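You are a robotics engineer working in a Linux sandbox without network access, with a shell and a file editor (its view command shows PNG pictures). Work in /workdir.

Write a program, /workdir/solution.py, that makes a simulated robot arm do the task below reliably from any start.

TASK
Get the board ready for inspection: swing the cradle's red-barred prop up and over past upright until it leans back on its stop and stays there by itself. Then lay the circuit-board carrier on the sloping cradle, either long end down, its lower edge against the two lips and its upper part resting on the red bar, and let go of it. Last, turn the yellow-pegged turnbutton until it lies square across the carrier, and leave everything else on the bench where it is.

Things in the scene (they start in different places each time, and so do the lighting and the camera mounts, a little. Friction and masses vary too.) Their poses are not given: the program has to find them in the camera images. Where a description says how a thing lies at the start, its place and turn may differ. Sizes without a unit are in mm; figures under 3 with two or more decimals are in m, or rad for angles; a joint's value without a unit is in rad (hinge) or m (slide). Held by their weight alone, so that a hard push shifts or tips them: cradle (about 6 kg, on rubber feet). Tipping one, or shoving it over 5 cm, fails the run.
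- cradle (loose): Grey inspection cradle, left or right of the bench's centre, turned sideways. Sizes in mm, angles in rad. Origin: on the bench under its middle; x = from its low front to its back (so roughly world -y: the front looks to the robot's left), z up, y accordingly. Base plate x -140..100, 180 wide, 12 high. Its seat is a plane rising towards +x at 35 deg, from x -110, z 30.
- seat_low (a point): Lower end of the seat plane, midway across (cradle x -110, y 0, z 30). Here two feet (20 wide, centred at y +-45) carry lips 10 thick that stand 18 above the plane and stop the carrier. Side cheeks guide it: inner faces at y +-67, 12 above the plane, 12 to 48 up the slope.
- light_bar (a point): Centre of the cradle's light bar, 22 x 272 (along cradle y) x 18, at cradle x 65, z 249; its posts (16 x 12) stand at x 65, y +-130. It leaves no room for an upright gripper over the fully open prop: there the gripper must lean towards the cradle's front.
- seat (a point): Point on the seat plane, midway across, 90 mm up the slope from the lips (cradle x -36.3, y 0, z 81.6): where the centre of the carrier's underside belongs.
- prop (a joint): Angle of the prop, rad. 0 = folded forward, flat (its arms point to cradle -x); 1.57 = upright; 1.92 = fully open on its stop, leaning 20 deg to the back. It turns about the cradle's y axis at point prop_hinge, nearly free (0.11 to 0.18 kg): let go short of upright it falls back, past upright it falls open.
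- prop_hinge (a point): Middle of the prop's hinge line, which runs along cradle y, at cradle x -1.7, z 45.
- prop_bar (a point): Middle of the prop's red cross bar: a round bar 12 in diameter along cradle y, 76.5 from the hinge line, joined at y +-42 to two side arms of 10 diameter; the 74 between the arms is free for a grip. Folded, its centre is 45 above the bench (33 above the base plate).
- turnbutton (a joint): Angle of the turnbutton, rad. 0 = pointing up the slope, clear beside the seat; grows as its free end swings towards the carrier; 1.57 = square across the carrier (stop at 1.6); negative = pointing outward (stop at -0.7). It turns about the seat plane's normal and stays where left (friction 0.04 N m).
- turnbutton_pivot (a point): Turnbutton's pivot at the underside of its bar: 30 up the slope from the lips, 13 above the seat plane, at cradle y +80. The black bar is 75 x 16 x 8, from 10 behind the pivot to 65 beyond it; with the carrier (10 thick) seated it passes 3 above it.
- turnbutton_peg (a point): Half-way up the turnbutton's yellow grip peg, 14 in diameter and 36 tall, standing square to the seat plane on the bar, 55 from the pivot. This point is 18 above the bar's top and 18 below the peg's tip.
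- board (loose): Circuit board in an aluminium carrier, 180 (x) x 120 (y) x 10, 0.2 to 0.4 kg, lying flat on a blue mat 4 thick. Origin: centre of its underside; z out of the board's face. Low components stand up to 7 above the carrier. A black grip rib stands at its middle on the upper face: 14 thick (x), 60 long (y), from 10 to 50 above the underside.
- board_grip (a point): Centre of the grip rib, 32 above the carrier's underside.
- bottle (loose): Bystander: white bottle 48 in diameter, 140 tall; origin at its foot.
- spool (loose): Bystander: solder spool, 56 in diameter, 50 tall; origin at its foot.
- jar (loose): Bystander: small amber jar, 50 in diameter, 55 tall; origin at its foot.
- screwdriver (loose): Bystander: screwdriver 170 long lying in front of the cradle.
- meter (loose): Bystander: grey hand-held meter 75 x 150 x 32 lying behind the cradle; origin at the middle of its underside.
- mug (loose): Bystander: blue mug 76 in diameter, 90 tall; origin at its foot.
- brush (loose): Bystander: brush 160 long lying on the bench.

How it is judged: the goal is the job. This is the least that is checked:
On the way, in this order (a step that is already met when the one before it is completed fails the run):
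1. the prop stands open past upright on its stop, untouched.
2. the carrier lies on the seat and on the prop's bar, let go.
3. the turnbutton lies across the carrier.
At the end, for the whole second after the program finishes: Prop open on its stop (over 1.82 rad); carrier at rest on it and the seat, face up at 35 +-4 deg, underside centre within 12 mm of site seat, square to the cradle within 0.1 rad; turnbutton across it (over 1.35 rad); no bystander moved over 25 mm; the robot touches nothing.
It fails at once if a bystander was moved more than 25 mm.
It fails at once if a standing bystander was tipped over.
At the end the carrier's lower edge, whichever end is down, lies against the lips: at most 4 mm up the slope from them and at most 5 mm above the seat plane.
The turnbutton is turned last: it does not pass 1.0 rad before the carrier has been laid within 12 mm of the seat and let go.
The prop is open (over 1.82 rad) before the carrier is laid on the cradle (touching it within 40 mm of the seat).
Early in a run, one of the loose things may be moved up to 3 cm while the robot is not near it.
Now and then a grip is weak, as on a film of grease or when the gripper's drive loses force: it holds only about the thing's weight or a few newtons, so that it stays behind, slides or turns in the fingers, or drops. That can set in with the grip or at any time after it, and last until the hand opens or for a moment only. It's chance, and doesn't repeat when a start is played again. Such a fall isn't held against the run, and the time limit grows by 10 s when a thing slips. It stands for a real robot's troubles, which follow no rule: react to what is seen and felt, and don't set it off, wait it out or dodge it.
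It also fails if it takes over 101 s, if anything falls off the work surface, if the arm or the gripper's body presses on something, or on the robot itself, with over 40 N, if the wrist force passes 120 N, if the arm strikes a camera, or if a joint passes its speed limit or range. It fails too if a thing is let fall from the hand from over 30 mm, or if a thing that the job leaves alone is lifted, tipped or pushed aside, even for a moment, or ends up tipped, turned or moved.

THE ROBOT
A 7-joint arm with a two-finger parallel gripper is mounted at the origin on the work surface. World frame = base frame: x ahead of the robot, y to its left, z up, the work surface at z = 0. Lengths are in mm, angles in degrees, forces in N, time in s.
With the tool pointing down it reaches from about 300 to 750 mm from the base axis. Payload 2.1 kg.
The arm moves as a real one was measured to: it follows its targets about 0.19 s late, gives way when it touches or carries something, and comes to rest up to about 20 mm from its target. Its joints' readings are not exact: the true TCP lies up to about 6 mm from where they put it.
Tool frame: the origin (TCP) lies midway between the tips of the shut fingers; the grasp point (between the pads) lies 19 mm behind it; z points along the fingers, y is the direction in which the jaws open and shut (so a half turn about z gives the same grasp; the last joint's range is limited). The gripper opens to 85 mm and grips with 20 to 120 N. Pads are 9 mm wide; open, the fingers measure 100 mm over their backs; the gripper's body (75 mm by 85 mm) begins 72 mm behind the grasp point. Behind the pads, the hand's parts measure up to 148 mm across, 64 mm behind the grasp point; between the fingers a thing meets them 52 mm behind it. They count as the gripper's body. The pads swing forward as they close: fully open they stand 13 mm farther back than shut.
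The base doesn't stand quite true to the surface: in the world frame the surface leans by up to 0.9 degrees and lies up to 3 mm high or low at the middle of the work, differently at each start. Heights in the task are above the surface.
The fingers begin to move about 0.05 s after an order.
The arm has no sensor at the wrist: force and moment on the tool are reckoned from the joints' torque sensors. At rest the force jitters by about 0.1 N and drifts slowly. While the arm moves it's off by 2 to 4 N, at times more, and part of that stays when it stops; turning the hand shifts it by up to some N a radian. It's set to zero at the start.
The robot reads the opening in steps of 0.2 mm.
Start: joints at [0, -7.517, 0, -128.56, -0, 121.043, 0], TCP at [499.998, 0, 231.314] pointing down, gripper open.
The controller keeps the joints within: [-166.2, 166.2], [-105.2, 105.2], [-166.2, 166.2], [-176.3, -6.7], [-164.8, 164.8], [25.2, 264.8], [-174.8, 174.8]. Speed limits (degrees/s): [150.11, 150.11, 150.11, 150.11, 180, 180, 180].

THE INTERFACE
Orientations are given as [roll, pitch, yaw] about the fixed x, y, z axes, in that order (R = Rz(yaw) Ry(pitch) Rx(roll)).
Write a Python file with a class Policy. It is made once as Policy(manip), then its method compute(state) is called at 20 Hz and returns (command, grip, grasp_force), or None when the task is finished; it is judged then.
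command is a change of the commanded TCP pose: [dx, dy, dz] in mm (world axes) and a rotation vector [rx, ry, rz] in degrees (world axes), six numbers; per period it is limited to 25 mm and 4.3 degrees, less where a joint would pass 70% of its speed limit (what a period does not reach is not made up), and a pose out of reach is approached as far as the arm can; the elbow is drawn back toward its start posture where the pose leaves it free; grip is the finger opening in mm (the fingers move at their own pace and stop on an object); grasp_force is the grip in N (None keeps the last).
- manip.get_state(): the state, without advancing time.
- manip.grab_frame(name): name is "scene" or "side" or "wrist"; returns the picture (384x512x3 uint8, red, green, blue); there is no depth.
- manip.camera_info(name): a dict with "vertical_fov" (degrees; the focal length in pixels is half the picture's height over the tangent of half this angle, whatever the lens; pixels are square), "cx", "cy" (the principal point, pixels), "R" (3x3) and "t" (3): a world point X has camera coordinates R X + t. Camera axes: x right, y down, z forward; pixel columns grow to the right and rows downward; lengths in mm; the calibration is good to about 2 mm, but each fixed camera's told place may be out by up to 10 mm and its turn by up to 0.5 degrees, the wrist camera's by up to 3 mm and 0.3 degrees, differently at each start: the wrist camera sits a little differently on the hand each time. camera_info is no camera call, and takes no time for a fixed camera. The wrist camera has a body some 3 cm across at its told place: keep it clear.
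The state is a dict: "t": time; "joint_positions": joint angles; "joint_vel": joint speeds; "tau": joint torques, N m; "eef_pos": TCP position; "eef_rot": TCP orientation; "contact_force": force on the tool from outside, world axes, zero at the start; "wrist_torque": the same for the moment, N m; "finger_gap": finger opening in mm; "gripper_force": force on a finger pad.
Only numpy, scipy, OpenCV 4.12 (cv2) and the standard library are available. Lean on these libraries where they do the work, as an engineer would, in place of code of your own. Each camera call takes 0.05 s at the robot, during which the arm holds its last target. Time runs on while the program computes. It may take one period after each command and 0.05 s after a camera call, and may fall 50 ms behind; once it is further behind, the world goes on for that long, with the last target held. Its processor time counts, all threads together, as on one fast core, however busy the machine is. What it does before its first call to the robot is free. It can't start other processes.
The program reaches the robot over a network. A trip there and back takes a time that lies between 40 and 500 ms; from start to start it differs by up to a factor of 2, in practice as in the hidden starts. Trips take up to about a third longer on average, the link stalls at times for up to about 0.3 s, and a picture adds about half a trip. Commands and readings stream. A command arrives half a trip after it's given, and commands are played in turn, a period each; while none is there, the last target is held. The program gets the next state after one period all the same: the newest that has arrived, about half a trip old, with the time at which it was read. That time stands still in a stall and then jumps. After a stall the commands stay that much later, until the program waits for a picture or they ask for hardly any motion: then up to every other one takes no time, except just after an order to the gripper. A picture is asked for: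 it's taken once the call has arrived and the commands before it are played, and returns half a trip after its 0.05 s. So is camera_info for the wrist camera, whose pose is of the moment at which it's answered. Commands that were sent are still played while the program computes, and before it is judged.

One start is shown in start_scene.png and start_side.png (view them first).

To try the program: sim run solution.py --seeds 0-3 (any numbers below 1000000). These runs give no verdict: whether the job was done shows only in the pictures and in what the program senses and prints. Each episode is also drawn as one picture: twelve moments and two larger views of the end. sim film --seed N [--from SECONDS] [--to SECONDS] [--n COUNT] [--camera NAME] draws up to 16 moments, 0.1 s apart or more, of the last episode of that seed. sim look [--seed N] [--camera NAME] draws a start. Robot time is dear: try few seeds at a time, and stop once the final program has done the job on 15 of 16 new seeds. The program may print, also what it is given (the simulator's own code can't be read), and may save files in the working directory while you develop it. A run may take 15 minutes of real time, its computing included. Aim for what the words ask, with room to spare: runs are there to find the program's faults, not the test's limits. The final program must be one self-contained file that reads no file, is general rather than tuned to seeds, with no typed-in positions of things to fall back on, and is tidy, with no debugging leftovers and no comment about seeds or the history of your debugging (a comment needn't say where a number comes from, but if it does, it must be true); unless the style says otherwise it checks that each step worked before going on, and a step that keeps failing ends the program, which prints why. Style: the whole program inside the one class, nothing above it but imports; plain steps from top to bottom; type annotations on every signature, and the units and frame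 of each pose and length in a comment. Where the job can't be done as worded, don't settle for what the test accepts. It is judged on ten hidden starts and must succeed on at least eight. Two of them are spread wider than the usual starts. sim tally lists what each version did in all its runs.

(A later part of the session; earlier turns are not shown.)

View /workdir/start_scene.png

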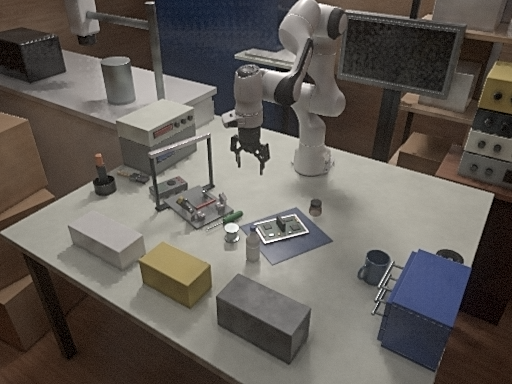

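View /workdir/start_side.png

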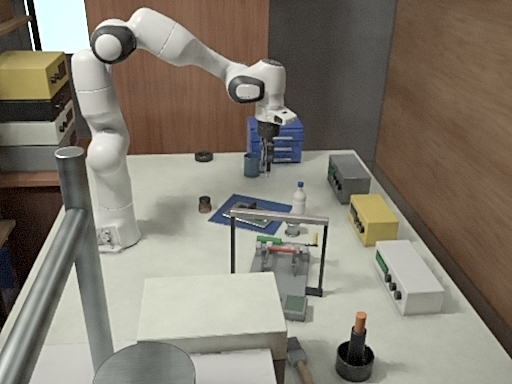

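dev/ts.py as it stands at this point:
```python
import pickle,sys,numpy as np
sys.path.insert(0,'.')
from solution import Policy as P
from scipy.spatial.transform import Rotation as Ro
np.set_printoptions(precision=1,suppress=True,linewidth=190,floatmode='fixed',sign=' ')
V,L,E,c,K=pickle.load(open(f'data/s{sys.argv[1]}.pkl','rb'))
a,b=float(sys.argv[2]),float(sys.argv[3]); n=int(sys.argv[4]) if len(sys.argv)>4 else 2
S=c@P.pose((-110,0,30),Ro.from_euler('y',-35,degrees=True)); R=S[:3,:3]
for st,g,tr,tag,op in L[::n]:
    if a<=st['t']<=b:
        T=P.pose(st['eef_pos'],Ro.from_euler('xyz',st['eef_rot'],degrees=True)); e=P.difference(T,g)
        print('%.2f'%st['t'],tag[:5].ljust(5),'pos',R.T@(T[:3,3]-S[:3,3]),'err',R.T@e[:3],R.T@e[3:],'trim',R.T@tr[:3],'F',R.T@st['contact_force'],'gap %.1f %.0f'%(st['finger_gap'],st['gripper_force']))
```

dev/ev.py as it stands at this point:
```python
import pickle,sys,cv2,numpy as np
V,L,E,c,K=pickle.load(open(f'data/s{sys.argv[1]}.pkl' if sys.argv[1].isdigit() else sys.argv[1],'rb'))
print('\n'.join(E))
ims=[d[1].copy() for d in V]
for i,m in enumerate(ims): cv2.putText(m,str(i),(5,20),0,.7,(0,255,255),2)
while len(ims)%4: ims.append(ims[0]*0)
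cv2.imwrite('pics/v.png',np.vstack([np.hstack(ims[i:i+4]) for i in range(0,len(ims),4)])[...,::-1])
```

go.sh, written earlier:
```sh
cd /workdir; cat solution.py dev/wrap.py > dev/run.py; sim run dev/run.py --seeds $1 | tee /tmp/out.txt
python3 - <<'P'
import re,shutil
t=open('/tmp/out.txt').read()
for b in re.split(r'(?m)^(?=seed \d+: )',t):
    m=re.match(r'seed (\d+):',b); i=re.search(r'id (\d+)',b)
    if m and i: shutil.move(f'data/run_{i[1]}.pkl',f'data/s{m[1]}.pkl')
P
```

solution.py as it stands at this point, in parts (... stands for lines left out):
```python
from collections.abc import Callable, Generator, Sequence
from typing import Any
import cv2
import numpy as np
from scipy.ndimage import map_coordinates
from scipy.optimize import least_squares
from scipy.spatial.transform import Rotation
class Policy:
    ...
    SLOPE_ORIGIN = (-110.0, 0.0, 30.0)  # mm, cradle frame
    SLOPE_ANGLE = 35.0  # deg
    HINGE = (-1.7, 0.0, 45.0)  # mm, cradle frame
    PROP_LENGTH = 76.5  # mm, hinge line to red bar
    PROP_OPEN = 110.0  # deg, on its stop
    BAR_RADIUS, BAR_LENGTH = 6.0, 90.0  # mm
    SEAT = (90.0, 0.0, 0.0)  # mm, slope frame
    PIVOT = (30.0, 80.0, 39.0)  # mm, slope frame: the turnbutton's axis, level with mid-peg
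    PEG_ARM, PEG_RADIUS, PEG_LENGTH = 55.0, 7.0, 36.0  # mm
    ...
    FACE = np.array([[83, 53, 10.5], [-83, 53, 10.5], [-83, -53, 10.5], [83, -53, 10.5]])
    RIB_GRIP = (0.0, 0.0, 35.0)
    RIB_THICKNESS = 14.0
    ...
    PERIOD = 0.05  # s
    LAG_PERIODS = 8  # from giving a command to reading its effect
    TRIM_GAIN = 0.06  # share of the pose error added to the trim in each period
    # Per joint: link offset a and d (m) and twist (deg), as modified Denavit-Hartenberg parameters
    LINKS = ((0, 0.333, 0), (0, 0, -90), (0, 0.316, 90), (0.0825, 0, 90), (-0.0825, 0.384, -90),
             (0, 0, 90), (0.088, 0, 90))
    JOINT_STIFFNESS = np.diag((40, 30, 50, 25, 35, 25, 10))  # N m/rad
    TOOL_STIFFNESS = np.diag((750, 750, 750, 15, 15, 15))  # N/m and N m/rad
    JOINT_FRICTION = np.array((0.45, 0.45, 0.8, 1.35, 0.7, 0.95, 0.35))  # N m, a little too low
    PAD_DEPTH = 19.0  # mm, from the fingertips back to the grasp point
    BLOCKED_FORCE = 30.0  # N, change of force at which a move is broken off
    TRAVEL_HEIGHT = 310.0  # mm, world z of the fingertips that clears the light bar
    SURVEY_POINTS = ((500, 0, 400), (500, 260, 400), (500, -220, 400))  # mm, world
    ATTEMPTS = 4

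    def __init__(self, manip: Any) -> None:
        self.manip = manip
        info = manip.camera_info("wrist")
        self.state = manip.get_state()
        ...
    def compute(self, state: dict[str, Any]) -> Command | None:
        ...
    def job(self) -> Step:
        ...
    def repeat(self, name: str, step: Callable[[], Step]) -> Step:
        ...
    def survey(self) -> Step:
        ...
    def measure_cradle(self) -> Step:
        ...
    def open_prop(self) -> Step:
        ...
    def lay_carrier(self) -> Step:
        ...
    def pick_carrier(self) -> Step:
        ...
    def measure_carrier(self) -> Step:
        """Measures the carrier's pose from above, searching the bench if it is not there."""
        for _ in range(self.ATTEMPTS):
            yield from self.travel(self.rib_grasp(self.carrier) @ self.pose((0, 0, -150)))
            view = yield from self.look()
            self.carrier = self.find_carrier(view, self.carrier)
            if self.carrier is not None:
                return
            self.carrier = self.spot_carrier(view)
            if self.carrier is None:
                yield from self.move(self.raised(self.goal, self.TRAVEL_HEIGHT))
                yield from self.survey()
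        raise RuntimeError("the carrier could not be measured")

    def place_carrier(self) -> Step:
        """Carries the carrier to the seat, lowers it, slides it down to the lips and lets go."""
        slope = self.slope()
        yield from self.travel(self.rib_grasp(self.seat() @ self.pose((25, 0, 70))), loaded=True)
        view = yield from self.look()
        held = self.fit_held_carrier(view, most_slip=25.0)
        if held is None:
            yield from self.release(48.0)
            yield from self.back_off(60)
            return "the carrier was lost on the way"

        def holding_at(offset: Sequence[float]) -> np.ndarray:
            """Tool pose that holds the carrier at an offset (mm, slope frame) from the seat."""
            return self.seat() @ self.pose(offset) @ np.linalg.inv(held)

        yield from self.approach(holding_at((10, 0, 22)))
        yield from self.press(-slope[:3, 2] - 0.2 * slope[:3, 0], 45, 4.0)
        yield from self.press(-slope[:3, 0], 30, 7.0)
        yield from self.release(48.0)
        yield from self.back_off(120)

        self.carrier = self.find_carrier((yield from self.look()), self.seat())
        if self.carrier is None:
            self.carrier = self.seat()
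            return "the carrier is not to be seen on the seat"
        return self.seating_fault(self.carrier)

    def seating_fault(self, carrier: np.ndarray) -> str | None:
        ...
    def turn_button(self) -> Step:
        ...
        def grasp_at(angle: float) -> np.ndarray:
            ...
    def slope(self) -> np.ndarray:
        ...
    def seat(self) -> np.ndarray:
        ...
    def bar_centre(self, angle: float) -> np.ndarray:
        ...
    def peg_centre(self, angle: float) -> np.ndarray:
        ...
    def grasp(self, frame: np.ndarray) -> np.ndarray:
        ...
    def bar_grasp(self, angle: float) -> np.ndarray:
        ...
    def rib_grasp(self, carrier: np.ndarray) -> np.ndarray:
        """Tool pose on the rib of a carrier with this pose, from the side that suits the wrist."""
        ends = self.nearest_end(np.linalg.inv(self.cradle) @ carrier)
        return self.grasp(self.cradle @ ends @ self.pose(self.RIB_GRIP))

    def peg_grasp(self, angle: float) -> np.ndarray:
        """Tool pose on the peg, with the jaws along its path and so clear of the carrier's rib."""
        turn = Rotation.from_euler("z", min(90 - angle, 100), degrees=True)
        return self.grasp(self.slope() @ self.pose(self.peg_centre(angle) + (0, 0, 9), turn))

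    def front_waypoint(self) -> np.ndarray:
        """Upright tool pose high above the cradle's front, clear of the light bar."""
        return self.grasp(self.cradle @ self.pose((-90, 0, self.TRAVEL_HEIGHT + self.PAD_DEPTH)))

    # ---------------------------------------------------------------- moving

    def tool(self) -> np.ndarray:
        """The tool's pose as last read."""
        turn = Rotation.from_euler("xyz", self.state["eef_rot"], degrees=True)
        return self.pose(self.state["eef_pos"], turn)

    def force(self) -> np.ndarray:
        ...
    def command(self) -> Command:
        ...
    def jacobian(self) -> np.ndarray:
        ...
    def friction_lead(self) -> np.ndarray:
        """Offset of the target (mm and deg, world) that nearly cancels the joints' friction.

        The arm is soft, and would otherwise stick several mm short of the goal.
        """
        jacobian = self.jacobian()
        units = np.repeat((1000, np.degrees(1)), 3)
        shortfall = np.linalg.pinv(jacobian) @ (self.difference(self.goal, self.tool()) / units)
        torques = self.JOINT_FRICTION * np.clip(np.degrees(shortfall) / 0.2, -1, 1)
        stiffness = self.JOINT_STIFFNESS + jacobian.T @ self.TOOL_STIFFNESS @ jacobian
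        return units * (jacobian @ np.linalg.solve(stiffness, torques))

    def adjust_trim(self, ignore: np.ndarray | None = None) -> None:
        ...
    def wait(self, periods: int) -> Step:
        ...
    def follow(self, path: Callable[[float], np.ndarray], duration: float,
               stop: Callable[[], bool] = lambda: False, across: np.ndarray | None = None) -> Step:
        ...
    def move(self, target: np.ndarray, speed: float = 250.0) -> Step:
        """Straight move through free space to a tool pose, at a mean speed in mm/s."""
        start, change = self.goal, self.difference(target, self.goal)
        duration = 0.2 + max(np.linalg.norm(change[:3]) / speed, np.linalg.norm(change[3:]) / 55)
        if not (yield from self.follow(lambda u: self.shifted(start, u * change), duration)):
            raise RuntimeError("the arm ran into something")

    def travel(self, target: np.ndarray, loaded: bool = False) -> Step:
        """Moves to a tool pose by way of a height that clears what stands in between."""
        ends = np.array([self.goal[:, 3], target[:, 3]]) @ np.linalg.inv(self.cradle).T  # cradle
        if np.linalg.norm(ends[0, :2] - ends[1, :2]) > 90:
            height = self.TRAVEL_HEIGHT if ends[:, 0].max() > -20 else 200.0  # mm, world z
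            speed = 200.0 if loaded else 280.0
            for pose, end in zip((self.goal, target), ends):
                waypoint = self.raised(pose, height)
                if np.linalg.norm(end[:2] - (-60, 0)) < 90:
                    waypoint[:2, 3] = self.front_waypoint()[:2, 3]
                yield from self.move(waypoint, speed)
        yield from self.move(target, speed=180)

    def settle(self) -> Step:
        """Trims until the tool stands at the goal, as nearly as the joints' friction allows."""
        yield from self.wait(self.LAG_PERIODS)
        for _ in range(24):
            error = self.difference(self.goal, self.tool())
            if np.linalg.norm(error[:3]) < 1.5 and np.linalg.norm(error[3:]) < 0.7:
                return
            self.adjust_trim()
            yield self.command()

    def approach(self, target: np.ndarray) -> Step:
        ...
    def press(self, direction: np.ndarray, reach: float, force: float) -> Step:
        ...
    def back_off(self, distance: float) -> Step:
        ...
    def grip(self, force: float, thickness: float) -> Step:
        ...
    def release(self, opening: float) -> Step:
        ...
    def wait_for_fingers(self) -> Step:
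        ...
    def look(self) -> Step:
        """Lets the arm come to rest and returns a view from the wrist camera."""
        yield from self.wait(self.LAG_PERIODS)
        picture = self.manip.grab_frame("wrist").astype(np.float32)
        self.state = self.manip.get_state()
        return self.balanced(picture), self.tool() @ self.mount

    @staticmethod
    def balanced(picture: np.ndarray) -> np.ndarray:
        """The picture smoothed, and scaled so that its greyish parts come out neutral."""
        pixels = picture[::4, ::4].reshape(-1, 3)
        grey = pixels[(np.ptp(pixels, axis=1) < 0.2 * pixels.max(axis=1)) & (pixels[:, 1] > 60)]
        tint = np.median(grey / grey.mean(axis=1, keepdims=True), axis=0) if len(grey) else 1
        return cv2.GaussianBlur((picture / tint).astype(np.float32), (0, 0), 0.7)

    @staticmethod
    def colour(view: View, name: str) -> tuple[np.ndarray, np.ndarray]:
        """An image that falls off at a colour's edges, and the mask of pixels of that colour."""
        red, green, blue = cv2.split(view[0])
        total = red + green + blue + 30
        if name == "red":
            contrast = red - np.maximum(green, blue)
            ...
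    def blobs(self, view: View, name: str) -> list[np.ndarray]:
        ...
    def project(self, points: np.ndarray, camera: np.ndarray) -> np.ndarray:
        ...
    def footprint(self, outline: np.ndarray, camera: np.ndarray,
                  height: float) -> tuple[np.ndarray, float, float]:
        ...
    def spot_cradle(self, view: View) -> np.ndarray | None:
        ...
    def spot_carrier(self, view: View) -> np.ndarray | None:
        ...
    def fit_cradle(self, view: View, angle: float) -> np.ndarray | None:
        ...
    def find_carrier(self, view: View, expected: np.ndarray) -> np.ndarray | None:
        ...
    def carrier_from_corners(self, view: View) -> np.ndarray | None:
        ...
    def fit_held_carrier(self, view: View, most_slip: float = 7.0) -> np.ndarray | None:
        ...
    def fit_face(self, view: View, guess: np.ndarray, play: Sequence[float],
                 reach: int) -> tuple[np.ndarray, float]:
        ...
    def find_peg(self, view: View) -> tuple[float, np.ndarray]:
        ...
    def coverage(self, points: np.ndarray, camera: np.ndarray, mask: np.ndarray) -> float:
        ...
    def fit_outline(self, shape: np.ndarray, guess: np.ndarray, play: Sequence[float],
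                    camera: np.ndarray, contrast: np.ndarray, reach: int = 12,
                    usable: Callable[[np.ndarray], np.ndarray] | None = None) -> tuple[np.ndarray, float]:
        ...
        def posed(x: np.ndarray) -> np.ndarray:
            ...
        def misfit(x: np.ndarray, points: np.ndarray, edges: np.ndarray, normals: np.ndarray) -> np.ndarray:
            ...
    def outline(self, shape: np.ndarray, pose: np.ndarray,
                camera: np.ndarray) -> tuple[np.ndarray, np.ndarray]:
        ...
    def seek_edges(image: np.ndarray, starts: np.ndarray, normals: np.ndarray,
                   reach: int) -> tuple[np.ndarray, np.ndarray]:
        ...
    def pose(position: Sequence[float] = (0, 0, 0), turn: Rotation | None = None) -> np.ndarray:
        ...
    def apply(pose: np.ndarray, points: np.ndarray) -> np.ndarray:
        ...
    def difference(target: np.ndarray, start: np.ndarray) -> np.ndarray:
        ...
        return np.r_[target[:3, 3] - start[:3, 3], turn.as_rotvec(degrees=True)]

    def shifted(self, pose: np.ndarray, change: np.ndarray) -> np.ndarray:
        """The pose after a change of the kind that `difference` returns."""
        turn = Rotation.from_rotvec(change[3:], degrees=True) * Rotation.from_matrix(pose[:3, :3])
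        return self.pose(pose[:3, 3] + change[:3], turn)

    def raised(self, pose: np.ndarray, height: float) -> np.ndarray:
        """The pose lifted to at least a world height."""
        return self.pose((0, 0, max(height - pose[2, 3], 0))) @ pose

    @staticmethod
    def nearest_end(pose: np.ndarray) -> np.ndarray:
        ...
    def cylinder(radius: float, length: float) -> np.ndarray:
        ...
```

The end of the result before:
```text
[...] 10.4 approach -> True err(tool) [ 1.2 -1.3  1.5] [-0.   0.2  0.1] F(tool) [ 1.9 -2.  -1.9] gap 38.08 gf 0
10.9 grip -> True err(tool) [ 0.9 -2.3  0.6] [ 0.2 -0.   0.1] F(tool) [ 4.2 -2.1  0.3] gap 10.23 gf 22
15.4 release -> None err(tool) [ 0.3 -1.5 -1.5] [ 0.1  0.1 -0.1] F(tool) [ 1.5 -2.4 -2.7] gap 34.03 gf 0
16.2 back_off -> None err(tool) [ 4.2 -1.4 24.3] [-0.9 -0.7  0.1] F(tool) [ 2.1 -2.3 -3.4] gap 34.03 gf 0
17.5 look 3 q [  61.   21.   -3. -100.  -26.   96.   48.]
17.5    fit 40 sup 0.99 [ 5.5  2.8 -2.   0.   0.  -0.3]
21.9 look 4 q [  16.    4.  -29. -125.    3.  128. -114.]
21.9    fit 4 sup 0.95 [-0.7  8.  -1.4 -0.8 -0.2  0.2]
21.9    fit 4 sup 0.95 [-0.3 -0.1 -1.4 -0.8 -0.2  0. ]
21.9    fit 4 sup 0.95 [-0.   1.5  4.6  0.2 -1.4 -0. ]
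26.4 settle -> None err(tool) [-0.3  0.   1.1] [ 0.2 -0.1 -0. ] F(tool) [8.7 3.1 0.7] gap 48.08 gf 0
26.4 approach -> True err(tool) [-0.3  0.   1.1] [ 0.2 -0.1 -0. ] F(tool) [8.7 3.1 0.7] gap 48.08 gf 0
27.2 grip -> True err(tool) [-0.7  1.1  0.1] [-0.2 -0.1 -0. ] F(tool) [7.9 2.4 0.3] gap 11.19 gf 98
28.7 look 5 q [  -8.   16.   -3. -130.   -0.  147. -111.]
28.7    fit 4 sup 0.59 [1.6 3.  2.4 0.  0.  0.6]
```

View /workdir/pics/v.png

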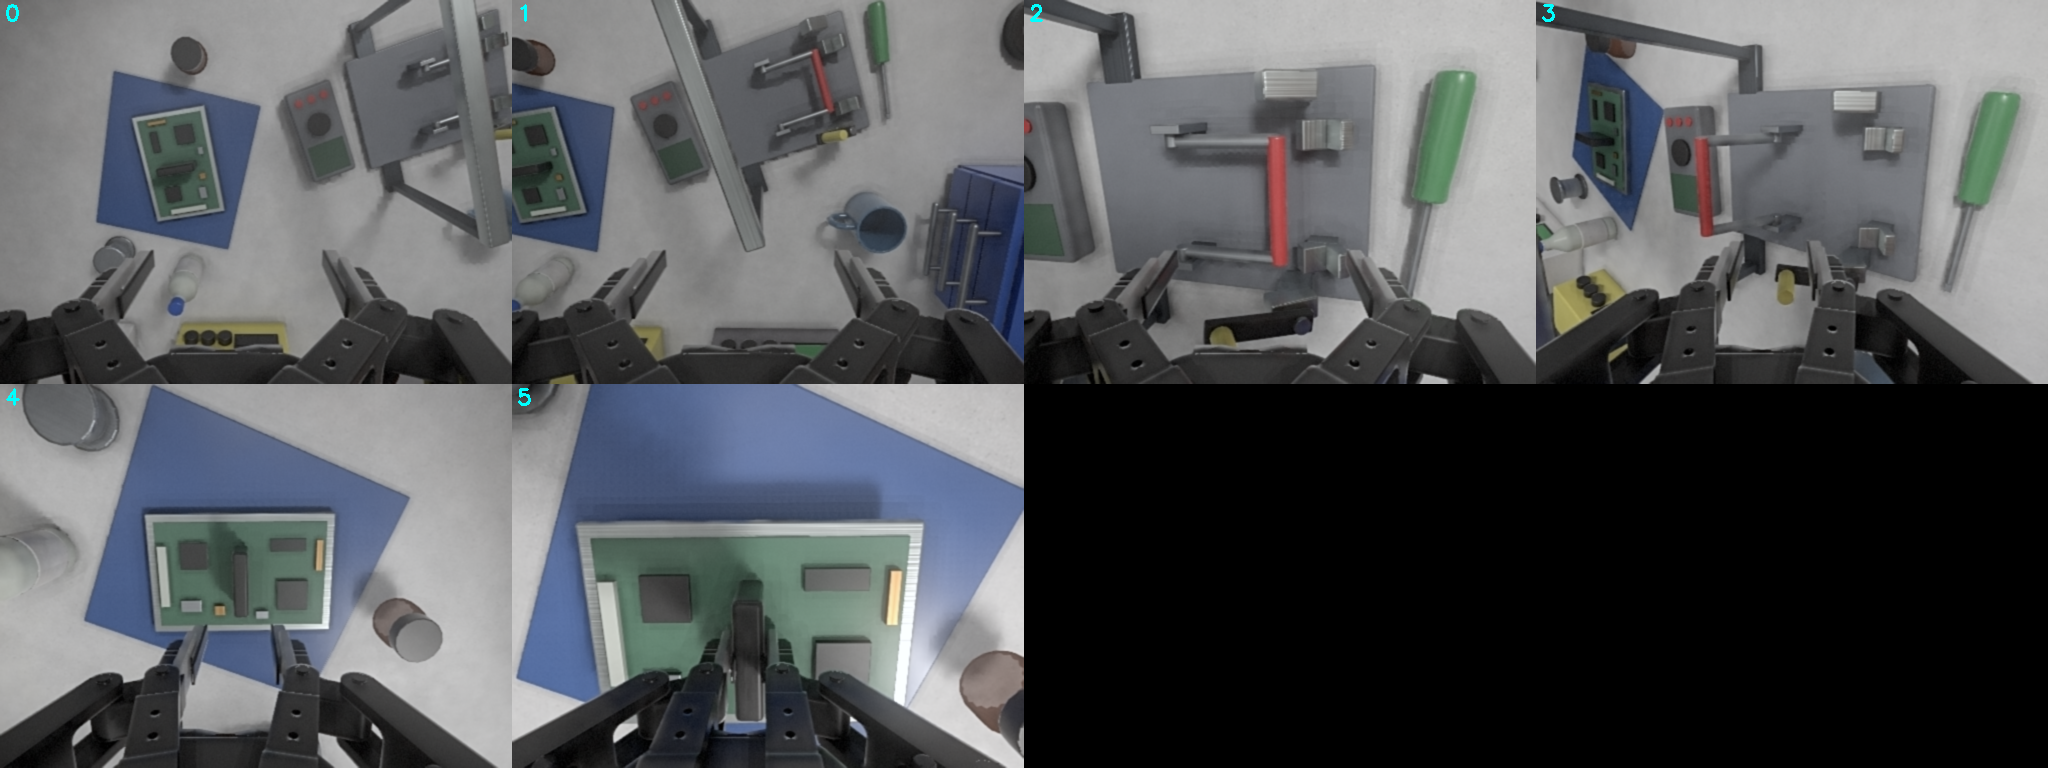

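```bash
cd /workdir; sim film --seed 1 --from 29.5 --to 33 --n 12; python3 dev/ts.py 1 28.5 32.5 3;  python3 dev/ts.py 1 7.5 10.5 3; python3 dev/ts.py 1 23 26.5 3; cp $(ls -t pics/film* | head -1) pics/v.png
```

View /workdir/pics/v.png

```text
picture: /workdir/pics/part_0_1.png
28.77       pos [ 423.1  -24.1 -285.5] err [ -6.1  -0.9 -12.1] [-0.2 -0.1  0.1] trim [ 0.5  0.6  1.5] F [-8.6  4.1  1.0] gap 11.2 98
28.92       pos [ 423.1  -24.1 -285.5] err [-16.9  -0.9 -27.5] [-0.2 -0.1  0.1] trim [ 0.5  0.6  1.5] F [-9.0  4.2  0.9] gap 11.2 98
29.07       pos [ 422.5  -24.4 -284.1] err [-33.5  -1.2 -48.9] [-0.3  0.0  0.2] trim [ 0.5  0.6  1.5] F [-9.6  5.2  1.6] gap 11.2 98
29.22       pos [ 426.6  -24.6 -275.5] err [-48.9  -1.4 -68.3] [-0.5  0.3  0.5] trim [ 0.5  0.6  1.5] F [-9.5  3.4  1.0] gap 11.2 98
29.37       pos [ 440.4  -22.9 -257.1] err [-56.5   0.3 -80.5] [-0.8  0.3  0.9] trim [ 0.5  0.6  1.5] F [-9.9  4.1  1.7] gap 11.2 98
29.51       pos [ 458.9  -20.7 -232.3] err [-59.8   2.5 -86.7] [-1.1  0.4  1.0] trim [ 0.5  0.6  1.5] F [-9.0  3.9  1.9] gap 11.2 98
29.67       pos [ 482.9  -18.4 -199.4] err [-56.2   4.8 -82.9] [-1.2  0.6  1.1] trim [ 0.5  0.6  1.5] F [-8.9  5.8  1.6] gap 11.2 98
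29.82       pos [ 505.7  -17.9 -166.8] err [-50.7   5.3 -75.1] [-1.1  0.7  1.0] trim [ 0.5  0.6  1.5] F [-8.3  3.7  1.9] gap 11.2 98
29.96       pos [ 525.1  -18.5 -137.6] err [-44.0   4.6 -64.0] [-1.0  0.7  0.9] trim [ 0.5  0.6  1.5] F [-8.8  4.8  1.9] gap 11.2 98
30.12       pos [ 544.6  -19.1 -108.0] err [-31.0   4.1 -43.6] [-0.9  0.7  0.9] trim [ 0.5  0.6  1.5] F [-8.7  3.2  2.8] gap 11.2 98
30.27       pos [559.7 -19.1 -85.5] err [-14.6   3.9 -22.9] [-0.7  0.7  1.2] trim [ 0.5  0.6  1.5] F [-8.5  4.1  2.3] gap 11.2 98
30.42       pos [569.9 -19.0 -71.5] err [  3.9   3.6 -14.8] [-0.1  1.3  2.7] trim [ 0.5  0.6  1.5] F [-8.4  5.4  2.9] gap 11.2 98
30.56       pos [573.2 -18.4 -67.5] err [ 21.9   3.4 -20.9] [ 0.8  2.2  5.3] trim [ 0.5  0.6  1.5] F [-8.5  4.5  2.1] gap 11.2 98
30.71       pos [568.3 -16.9 -66.0] err [ 36.9   3.7 -33.5] [ 1.6  3.0  8.2] trim [ 0.5  0.6  1.5] F [-8.1  4.0  2.1] gap 11.2 98
30.86       pos [555.8 -14.8 -60.0] err [ 48.8   4.4 -44.6] [  2.3   3.8  10.8] trim [ 0.5  0.6  1.5] F [-6.8  4.5  1.3] gap 11.2 98
31.02       pos [537.4 -12.6 -47.1] err [ 58.5   4.9 -51.4] [  2.8   4.5  12.8] trim [ 0.5  0.6  1.5] F [-6.7  3.3  0.2] gap 11.2 98
31.17       pos [514.2 -10.4 -29.7] err [ 66.1   5.4 -55.6] [  3.3   5.1  14.5] trim [ 0.5  0.6  1.5] F [-6.7  3.6  1.3] gap 11.2 98
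31.30       pos [489.2  -8.9 -11.5] err [ 73.8   4.9 -60.3] [  3.8   5.8  16.4] trim [ 0.5  0.6  1.5] F [-6.4  3.6  0.7] gap 11.2 98
31.47       pos [454.0  -8.4  13.3] err [ 72.4   3.5 -59.0] [  3.8   5.8  16.6] trim [ 0.5  0.6  1.5] F [-6.3  4.1  2.1] gap 11.2 98
31.62       pos [420.2  -9.1  36.8] err [ 72.5   0.9 -59.3] [  4.0   5.8  17.0] trim [ 0.5  0.6  1.5] F [-6.9  3.9  2.2] gap 11.2 98
31.76       pos [387.7  -8.2  59.4] err [ 73.2  -0.2 -59.9] [  4.6   5.6  17.2] trim [ 0.5  0.6  1.5] F [-7.1  4.3  1.6] gap 11.2 98
31.90       pos [383.7 -10.8  71.9] err [100.7  -4.6 -69.5] [  4.6   2.0  17.7] trim [ 0.5  0.6  1.5] F [13.2  0.7 -3.6] gap 11.2 101
7.56 appro pos [40.8 -3.7 20.4] err [ 1.1 -0.4 -1.4] [ 0.3 -0.0 -0.2] trim [-0.2  0.2  0.1] F [-1.4  1.1  2.6] gap 38.1 0
7.71 appro pos [42.2 -0.6 21.9] err [ 3.9  2.7  4.0] [-0.1 -0.1 -0.2] trim [-0.6 -0.1  0.2] F [-1.2  3.0  2.7] gap 38.1 0
7.86 appro pos [ 41.8   1.0  22.0] err [ 5.6  4.2  9.7] [-0.1 -0.1 -0.2] trim [-0.9 -0.8  0.3] F [-0.6  2.8  2.8] gap 38.1 0
8.01 appro pos [ 39.6   0.7  19.6] err [  5.8   3.9  13.9] [ 0.2  0.1 -0.2] trim [-1.1 -1.5  0.4] F [-0.3  3.2  2.7] gap 38.1 0
8.16 appro pos [36.8 -2.7 14.5] err [  5.6   0.5  15.9] [ 0.5  0.2 -0.0] trim [-1.1 -1.8  0.4] F [-1.7  3.3  3.2] gap 38.1 0
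8.30 appro pos [35.2 -4.5  8.9] err [ 6.4 -1.3 17.0] [ 0.5  0.3  0.1] trim [-1.1 -1.7  0.4] F [-0.7  1.5  2.8] gap 38.1 0
8.46 appro pos [33.7 -4.9  1.5] err [ 6.9 -1.7 15.1] [ 0.4  0.3 -0.0] trim [-1.3 -1.4  0.5] F [-1.7  1.4  2.8] gap 38.1 0
8.61 appro pos [32.6 -6.2 -6.6] err [ 7.2 -2.9 11.0] [-0.1 -0.0  0.1] trim [-1.7 -1.0  0.6] F [-2.0  1.9  3.2] gap 38.1 0
8.76 appro pos [ 29.8  -6.3 -13.2] err [ 4.9 -3.1  5.8] [-0.4 -0.3  0.2] trim [-2.2 -0.4  0.8] F [-2.0  2.3  2.6] gap 38.1 0
8.91 settl pos [ 26.7  -6.0 -18.1] err [ 1.9 -2.8  0.9] [-0.4 -0.4  0.4] trim [-2.2 -0.4  0.8] F [-1.1  1.3  2.8] gap 38.1 0
9.06 settl pos [ 24.6  -4.9 -20.6] err [-0.2 -1.7 -1.6] [-0.3 -0.3  0.3] trim [-2.2 -0.4  0.8] F [-1.7  2.3  2.2] gap 38.1 0
9.20 settl pos [ 23.6  -3.1 -20.3] err [-1.2  0.1 -1.3] [-0.0 -0.1  0.2] trim [-2.1 -0.4  0.9] F [-0.7  2.3  2.8] gap 38.1 0
9.36 settl pos [ 23.1  -1.6 -20.1] err [-1.7  1.6 -1.0] [ 0.3  0.1  0.1] trim [-1.8 -0.6  1.1] F [-1.7  1.8  2.9] gap 38.1 0
9.51 settl pos [ 23.7  -1.2 -20.5] err [-1.1  2.0 -1.5] [ 0.2  0.1 -0.0] trim [-1.6 -1.0  1.3] F [-1.3  2.0  2.4] gap 38.1 0
9.66 settl pos [ 23.7  -1.2 -20.5] err [-1.1  2.0 -1.5] [ 0.3  0.1 -0.0] trim [-1.4 -1.3  1.6] F [-1.2  1.9  3.0] gap 38.1 0
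9.81 settl pos [ 23.3  -1.5 -20.2] err [-1.6  1.7 -1.2] [ 0.2  0.1 -0.0] trim [-1.2 -1.7  1.8] F [-1.3  1.5  3.1] gap 38.1 0
9.96 settl pos [ 22.9  -1.9 -20.0] err [-1.9  1.4 -1.0] [ 0.1  0.2 -0.1] trim [-0.8 -1.9  2.0] F [-1.4  1.1  2.6] gap 38.1 0
10.10 settl pos [ 23.0  -1.8 -20.0] err [-1.8  1.4 -1.0] [ 0.1  0.1 -0.2] trim [-0.5 -2.2  2.2] F [-1.6  1.2  2.4] gap 38.1 0
10.25 settl pos [ 23.2  -1.8 -20.1] err [-1.6  1.4 -1.1] [ 0.2  0.1 -0.2] trim [-0.2 -2.4  2.4] F [-1.2  1.6  2.1] gap 38.1 0
10.40 grip  pos [ 23.1  -2.0 -20.0] err [-1.7  1.2 -1.0] [ 0.2 -0.0 -0.1] trim [-0.0 -2.6  2.5] F [-1.2  1.9  2.5] gap 38.1 0
23.02 appro pos [ 445.5  -28.1 -246.0] err [-0.5 -4.9  2.5] [-0.7  0.3  0.4] trim [-0.0 -2.6  2.5] F [-8.0  3.2  5.2] gap 48.1 0
23.17 appro pos [ 442.6  -28.5 -250.3] err [-3.3 -5.2 -1.7] [-0.9  0.3  0.5] trim [ 0.1 -2.3  2.4] F [-6.8  3.8  4.9] gap 48.1 0
23.32 appro pos [ 443.1  -28.2 -250.7] err [-1.6 -5.0 -0.3] [-0.8  0.5  0.3] trim [ 0.3 -1.3  2.3] F [-6.5  3.5  4.7] gap 48.1 0
23.47 appro pos [ 443.8  -26.9 -250.4] err [ 1.6 -3.7  3.6] [-0.7  0.5  0.1] trim [ 0.4 -0.6  2.2] F [-6.4  4.2  5.2] gap 48.1 0
23.62 appro pos [ 442.8  -26.2 -250.1] err [ 4.1 -2.9  9.0] [-0.6  0.7  0.1] trim [ 0.6 -0.0  2.1] F [-6.5  3.9  4.9] gap 48.1 0
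23.77 appro pos [ 442.1  -23.8 -250.2] err [ 7.5 -0.6 15.0] [-0.2  0.6 -0.1] trim [ 0.9  0.2  1.9] F [-6.5  4.1  4.9] gap 48.1 0
23.93 appro pos [ 439.9  -23.4 -252.9] err [ 9.8 -0.2 19.1] [ 0.1  0.5 -0.2] trim [ 1.3  0.3  1.6] F [-6.6  4.1  4.6] gap 48.1 0
24.07 appro pos [ 436.8  -24.0 -258.6] err [11.4 -0.8 20.2] [ 0.1  0.4 -0.4] trim [ 1.6  0.4  1.4] F [-6.3  2.9  3.8] gap 48.1 0
24.23 appro pos [ 432.8  -24.5 -265.7] err [11.9 -1.3 19.9] [ 0.1  0.3 -0.4] trim [ 1.8  0.6  1.3] F [-6.6  3.7  5.3] gap 48.1 0
24.38 appro pos [ 427.0  -26.0 -272.7] err [10.3 -2.8 18.9] [-0.2  0.4 -0.1] trim [ 2.1  1.0  1.1] F [-7.4  3.8  5.6] gap 48.1 0
24.52 appro pos [ 422.2  -26.3 -279.2] err [ 8.9 -3.1 17.5] [-0.5  0.6  0.2] trim [ 2.4  1.5  0.9] F [-7.1  4.6  4.6] gap 48.1 0
24.68 appro pos [ 418.1  -25.1 -286.5] err [ 7.3 -1.9 13.8] [-0.6  0.5  0.2] trim [ 2.7  2.0  0.7] F [-6.8  4.0  5.5] gap 48.1 0
24.82 appro pos [ 415.2  -23.5 -293.1] err [ 5.6 -0.4  9.0] [-0.3  0.3  0.1] trim [ 2.9  2.2  0.6] F [-7.0  3.6  4.9] gap 48.1 0
24.98 settl pos [ 413.2  -21.9 -298.4] err [ 3.8  1.3  3.9] [ 0.1 -0.0 -0.2] trim [ 2.9  2.1  0.6] F [-6.9  3.8  4.0] gap 48.1 0
25.12 settl pos [ 411.0  -21.9 -301.1] err [ 1.6  1.2  1.1] [ 0.2 -0.1 -0.4] trim [ 2.9  2.1  0.6] F [-6.6  4.4  5.2] gap 48.1 0
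25.27 settl pos [ 410.6  -22.2 -302.0] err [ 1.2  0.9  0.3] [ 0.4 -0.2  0.1] trim [ 2.9  2.1  0.6] F [-6.6  4.4  5.9] gap 48.1 0
25.42 settl pos [ 411.3  -22.6 -302.1] err [ 1.8  0.5  0.2] [ 0.4 -0.5  0.8] trim [ 2.6  2.0  0.5] F [-7.0  3.4  5.2] gap 48.1 0
25.57 settl pos [ 412.0  -20.8 -301.1] err [ 2.5  2.4  1.2] [ 0.0 -0.4  0.7] trim [ 2.1  1.7  0.4] F [-7.1  4.3  5.1] gap 48.1 0
25.73 settl pos [ 412.6  -20.7 -301.5] err [ 3.1  2.5  0.7] [-0.1 -0.2  0.4] trim [ 1.6  1.3  0.2] F [-6.8  4.9  4.9] gap 48.1 0
25.88 settl pos [ 412.4  -21.2 -303.6] err [ 2.9  2.0 -1.4] [ 0.3 -0.3 -0.1] trim [ 1.0  0.8  0.3] F [-7.4  4.2  5.3] gap 48.1 0
26.02 settl pos [ 410.9  -22.7 -304.8] err [ 1.4  0.4 -2.5] [ 0.3 -0.2 -0.2] trim [ 0.7  0.7  0.7] F [-6.2  4.3  4.0] gap 48.1 0
26.18 settl pos [ 410.1  -22.8 -304.7] err [ 0.6  0.3 -2.4] [ 0.3 -0.2 -0.2] trim [ 0.5  0.6  1.2] F [-6.8  3.6  4.1] gap 48.1 0
26.32 settl pos [ 409.2  -23.3 -303.8] err [-0.3 -0.1 -1.5] [-0.0 -0.1  0.0] trim [ 0.5  0.6  1.5] F [-6.6  4.7  4.1] gap 48.1 0
26.48 grip  pos [ 409.7  -22.0 -302.0] err [ 0.2  1.2  0.3] [-0.3 -0.1  0.3] trim [ 0.5  0.6  1.5] F [-6.5  3.7  4.1] gap 48.1 0
```

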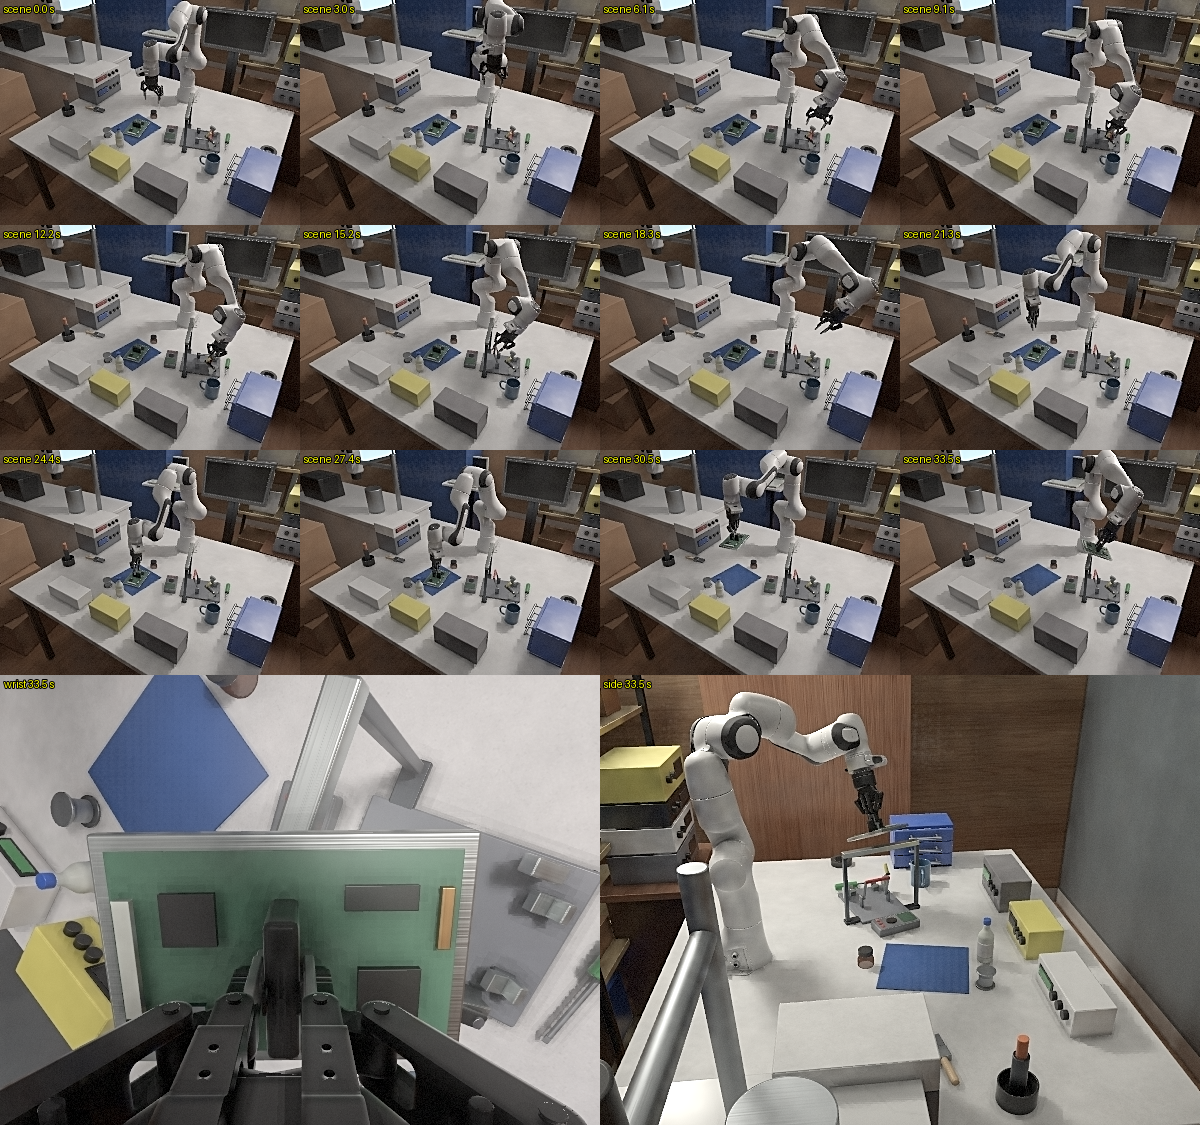

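```bash
cd /workdir; python3 - <<'E'
s=open('solution.py').read()
a=s.index('    def travel'); b=s.index('    def settle')
s=s[:a]+'''    def travel(self, target: np.ndarray, speed: float = 280.0) -> Step:
        """Moves to a tool pose, crossing upright at a height that clears what stands in between."""
        ends = self.apply(np.linalg.inv(self.cradle), np.array([self.goal[:3, 3], target[:3, 3]]))
        if np.linalg.norm(ends[0, :2] - ends[1, :2]) > 90:
            passes_light_bar = ends[:, 0].max() > -20
            height = self.HIGH_CROSSING if passes_light_bar else self.LOW_CROSSING
            for waypoint in (self.above(self.goal, height), self.above(target, height)):
                yield from self.move(waypoint, speed)
        yield from self.move(target, speed=180)

'''+s[b:]
a=s.index('    def front_waypoint'); b=s.index('    # ---------------------------------------------------------------- moving')
s=s[:a]+'''    def above(self, tool: np.ndarray, height: float) -> np.ndarray:
        """Upright tool pose over a tool pose, at a world height or more, clear of the light bar."""
        place = self.apply(np.linalg.inv(self.cradle), tool[:3, 3])  # mm, cradle frame
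        if abs(place[0]) < 90 and abs(place[1]) < 140 and place[2] < self.HIGH_CROSSING:
            place[0] = -90
        x, y, z = self.apply(self.cradle, place)
        yaw = np.degrees(np.arctan2(tool[1, 0], tool[0, 0]))
        return self.pose((x, y, max(z, height)), Rotation.from_euler("xz", (180, yaw), degrees=True))

'''+s[b:]
a=s.index('    def raised'); b=s.index('    @staticmethod\n    def nearest_end')
s=s[:a]+s[b:]
s=s.replace('self.raised(self.goal, self.TRAVEL_HEIGHT)','self.above(self.goal, self.HIGH_CROSSING)').replace(', loaded=True)',', speed=200)')
s=s.replace('''    TRAVEL_HEIGHT = 310.0  # mm, world z of the fingertips that clears the light bar
''','''    HIGH_CROSSING = 315.0  # mm, world z of the fingertips at which the carrier clears the light bar
    LOW_CROSSING = 195.0  # mm, the same for the tallest bystander
''')
s=s.replace('''        ends = self.nearest_end(np.linalg.inv(self.cradle) @ carrier)
        return self.grasp(self.cradle @ ends @ self.pose(self.RIB_GRIP))''','''        return self.nearest_end(self.grasp(carrier @ self.pose(self.RIB_GRIP)))''')
s=s.replace('(0.45, 0.45, 0.8, 1.35, 0.7, 0.95, 0.35))  # N m, a little too low','(0.35, 0.35, 0.55, 1.0, 0.5, 0.65, 0.28))  # N m, the part to cancel').replace('/ 0.2, -1, 1)','/ 0.25, -1, 1)').replace('that nearly cancels','that cancels most of')
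open('solution.py','w').write(s)
E
bash dev/go.sh 1-2; python3 dev/ev.py 1 | grep -v settle; python3 dev/ev.py 2 | grep -v settle
```

```text
seed 1: ran (59.69 s, 0.2 s of it while the program computed)
  peaks (forces smoothed over 0.04 s; joint_speed as a share of its limit): {'wrist_N': 8.79, 'joint_speed': 0.42}
  printed:
    Done at 58.3 s.
    id 292424
seed 2: ran (57.02 s, 0.22 s of it while the program computed)
  peaks (forces smoothed over 0.04 s; joint_speed as a share of its limit): {'wrist_N': 10.42, 'joint_speed': 0.41}
  printed:
    Done at 55.6 s.
    id 260575
seed 1 drawn, picture: /workdir/pics/film_8_1.png
seed 2 drawn, picture: /workdir/pics/film_8_2.png
2 run
1.6 look 0 q [  -0.  -11.   -0. -107.    0.   97.   -0.]
3.5 look 1 q [ 16.   1.  12. -94.  -0.  95.  27.]
6.7 look 2 q [  40.   14.    8. -121.  -19.  125.   43.]
6.7    fit 40 sup 0.94 [-0.8 -2.4  2.   0.   0.   0. ]
10.1 approach -> True err(tool) [-1.1  0.4  0.8] [-0.3 -0.1  0.1] F(tool) [ 1.5 -1.8 -2.5] gap 38.08 gf 0
10.7 grip -> True err(tool) [-0.7 -2.6 -0.1] [ 0.4 -0.1  0.1] F(tool) [ 2.2 -2.9 -0.7] gap 10.47 gf 21
15.1 release -> None err(tool) [ 0.4 -2.4 -2. ] [ 0.1  0.2 -0.2] F(tool) [ 2.2 -2.6 -3.4] gap 34.03 gf 0
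15.9 back_off -> None err(tool) [ 7.2 -5.3 23.8] [-0.1  0.1  0.1] F(tool) [ 2.2 -3.8 -3.1] gap 34.03 gf 0
17.2 look 3 q [  61.   21.   -3. -101.  -26.   98.   48.]
17.2    fit 40 sup 0.99 [ 5.1  1.   0.3  0.   0.  -0.4]
21.9 look 4 q [   1.    4.  -14. -125.    0.  128.   68.]
21.9    fit 4 sup 1.00 [-4.4  3.8 -1.5  0.5  0.8  0.1]
21.9    fit 4 sup 1.00 [ 0.5  0.1 -1.5  0.5  0.8  0.1]
21.9    fit 4 sup 1.00 [-0.1 -1.3  4.7  0.6  1.6  0.3]
26.4 approach -> True err(tool) [-1.4 -0.  -0.1] [-0.1 -0.1 -0.2] F(tool) [-2.1  5.7  0.1] gap 48.08 gf 0
27.1 grip -> True err(tool) [-0.3 -0.7 -0.7] [ 0.1 -0.1 -0.2] F(tool) [-1.8  6.2  1.5] gap 11.19 gf 98
28.6 look 5 q [ -10.   17.   -2. -129.    2.  146.   67.]
28.6    fit 4 sup 0.58 [ 1.7 -1.8  1.4 -0.  -0.   0.3]
34.6 look 6 q [  44.   18.   11. -109.  -31.  103.   51.]
34.6    fit 4 sup 0.38 [-2.  -7.1  7.2 -0.   0.   0.9]
38.2 approach -> True err(tool) [-2.  -0.2  3.9] [-0.1 -0.5  0.2] F(tool) [ 0.7 -4.2 -1.5] gap 11.19 gf 98
39.5 press -> True err(tool) [-1.2  0.6 -9.8] [ 0.1  0.2 -0.1] F(tool) [-1.1 -3.1 -5.8] gap 11.19 gf 98
41.4 press -> False err(tool) [-0.1 15.9 -9.8] [ 0.2  0.4 -0.5] F(tool) [ 0.5  2.2 -8.6] gap 11.19 gf 99
42.3 release -> None err(tool) [ 2.7  1.5 -2. ] [0.2 0.3 0.3] F(tool) [ 1.7 -2.5 -4.8] gap 48.08 gf 0
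43.5 back_off -> None err(tool) [ 8.7 -0.6 23.8] [0.3 1.1 0.5] F(tool) [ 2.  -2.3 -3.7] gap 48.08 gf 0
44.2 look 7 q [ 65.  21.  -7. -98. -25.  97.  48.]
44.2    fit 4 sup 0.89 [-2.9  6.5  3.9  0.   1.9  0.4]
44.2    fit 4 sup 0.87 [  0.2  -0.8  12.1 -13.7   0.3   0. ]
44.2 SEATED [-2.9  6.5  3.9  0.   1.9  0.4]
46.8 look 8 q [ 56.  31.  -4. -87. -26.  97. -48.]
46.8    fit 40 sup 0.99 [-8.7 -0.6  0.   0.   0.   0. ]
46.8 PEG 9.07 [-0.9  6.9 -4.8]
50.6 approach -> True err(tool) [-0.6 -0.7 -1.1] [ 0.1 -0.   0.1] F(tool) [ 7.6  2.3 -5.6] gap 34.03 gf 0
51.2 grip -> True err(tool) [-0.4  0.  -1.1] [ 0.  -0.   0.1] F(tool) [ 8.2  1.7 -5.5] gap 12.85 gf 21
56.6 release -> None err(tool) [0.5 0.6 1.6] [-0.1 -0.1 -0.2] F(tool) [ 2.7 -2.9 -3.6] gap 31.89 gf 0
57.6 back_off -> None err(tool) [ 7.8 -1.1 25. ] [-0.5  0.6  0.6] F(tool) [ 2.7 -2.2 -4.7] gap 31.89 gf 0
58.3 look 9 q [ 69.  32. -12. -90. -21.  98.  47.]
58.3    fit 40 sup 1.00 [-0.6 -1.   0.   0.   0.   0. ]
58.3 PEG 88.6 [-0.9 -0.3  0. ]
1.7 look 0 q [  -0.  -10.   -0. -107.   -0.   97.    0.]
3.6 look 1 q [ 16.   1.  12. -93.  -0.  95.  27.]
7.0 look 2 q [  -2.   -3.   -1. -144.  -21.  136.   31.]
7.0    fit 40 sup 0.96 [ 0.6 -0.9 -0.3  0.   0.   0.4]
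9.9 approach -> True err(tool) [-1.2 -0.1  0.1] [-0.1 -0.4 -0. ] F(tool) [-0.6  1.5  0.6] gap 38.08 gf 0
10.6 grip -> True err(tool) [ 1.2 -0.7 -0.3] [ 0.1  0.1 -0.1] F(tool) [ 0.2  0.9 -0. ] gap 10.23 gf 22
15.2 release -> None err(tool) [0.1 0.6 0.2] [-0.  -0.   0.1] F(tool) [-0.8 -0.2  0. ] gap 34.03 gf 0
16.0 back_off -> None err(tool) [ 7.  -3.1 31.9] [-0.2 -0.4  0.4] F(tool) [ 0.1  1.8 -0.2] gap 34.03 gf 0
17.5 look 3 q [  -0.    0.    9. -131.  -33.  110.   45.]
17.5    fit 40 sup 0.99 [ 4.  -1.4 -2.7  0.   0.  -0.5]
21.1 look 4 q [  12.   13.    4. -113.   -0.  126.  -35.]
21.1    fit 4 sup 1.00 [-7.8  1.7  0.1 -0.3 -0.5  0.5]
21.1    fit 4 sup 1.00 [-0.5 -0.1  0.1 -0.3 -0.5  0.2]
21.1    fit 4 sup 0.63 [-6.6 -0.4  2.6  2.4  0.3 -5.9]
24.6 approach -> True err(tool) [-0.9  0.   0.5] [ 0.2 -0.2  0. ] F(tool) [ 0.3  0.2 -0.8] gap 48.08 gf 0
25.4 grip -> True err(tool) [ 1.6  1.6 -0.7] [-0.2  0.2 -0. ] F(tool) [0.8 0.  0.2] gap 11.19 gf 98
26.8 look 5 q [  16.   24.    1. -118.   -2.  143.  -34.]
26.8    fit 4 sup 0.59 [-0.9 -1.   1.3  0.   0.  -0.1]
31.2 look 6 q [  -2.   -0.    7. -136.  -35.  115.   44.]
31.2    fit 4 sup 0.55 [-4.6 -1.7  8.9 -0.  -0.  -0.3]
34.8 approach -> True err(tool) [-0.8 -1.4  2.5] [-0.1 -0.2 -0. ] F(tool) [-0.1 -1.6  4.5] gap 11.19 gf 98
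36.0 press -> True err(tool) [ 1.4  3.7 -8.7] [ 0.1  0.7 -0.1] F(tool) [ 0.4 -1.9  0.3] gap 11.19 gf 98
37.9 press -> False err(tool) [ 4.1 17.1 -8.8] [-0.   1.  -0.1] F(tool) [-1.4  5.3 -5.9] gap 11.19 gf 99
38.9 release -> None err(tool) [ 2.   1.9 -0.6] [-0.   0.1  0.4] F(tool) [-0.2  0.1 -1.3] gap 48.08 gf 0
40.2 back_off -> None err(tool) [10.4  1.9 40.3] [-0.8  0.9  0.6] F(tool) [1.2 1.5 0.6] gap 48.08 gf 0
41.0 look 7 q [   8.   -1.    3. -130.  -34.  109.   45.]
41.0    fit 4 sup 1.00 [-2.2  6.8  1.7  0.5  0.3  0.4]
41.0    fit 4 sup 0.56 [ 0.6  4.5 40.2 -0.9 20.7  2.2]
41.0 SEATED [-2.2  6.8  1.7  0.5  0.3  0.4]
43.7 look 8 q [   5.   11.   -1. -119.  -34.  111.  -49.]
43.7    fit 40 sup 0.74 [-5.8 -1.2  0.  -0.   0.  -0. ]
43.7 PEG -0.84 [ 1.5  4.6 -3.4]
47.5 approach -> True err(tool) [-0.2 -0.2 -1.4] [ 0.   0.  -0.1] F(tool) [ 1.4 -0.8  0.2] gap 34.03 gf 0
48.2 grip -> True err(tool) [-0.3 -0.7  0.4] [ 0.1 -0.1 -0. ] F(tool) [ 2.2 -1.2 -0.3] gap 13.09 gf 21
53.8 release -> None err(tool) [ 0.5 -0.5  0.2] [ 0.  -0.  -0.1] F(tool) [-0.5  0.4  0.4] gap 31.89 gf 0
54.8 back_off -> None err(tool) [11.1 -7.8 47.8] [-0.5  0.5  0.2] F(tool) [-0.3  0.8 -0.4] gap 31.89 gf 0
55.6 look 9 q [  18.   11.   -6. -123.  -32.  112.   50.]
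55.6    fit 40 sup 0.69 [-0.6 -2.   0.  -0.   0.  -0. ]
55.6 PEG 88.7 [-1.9  0.6  0. ]
```

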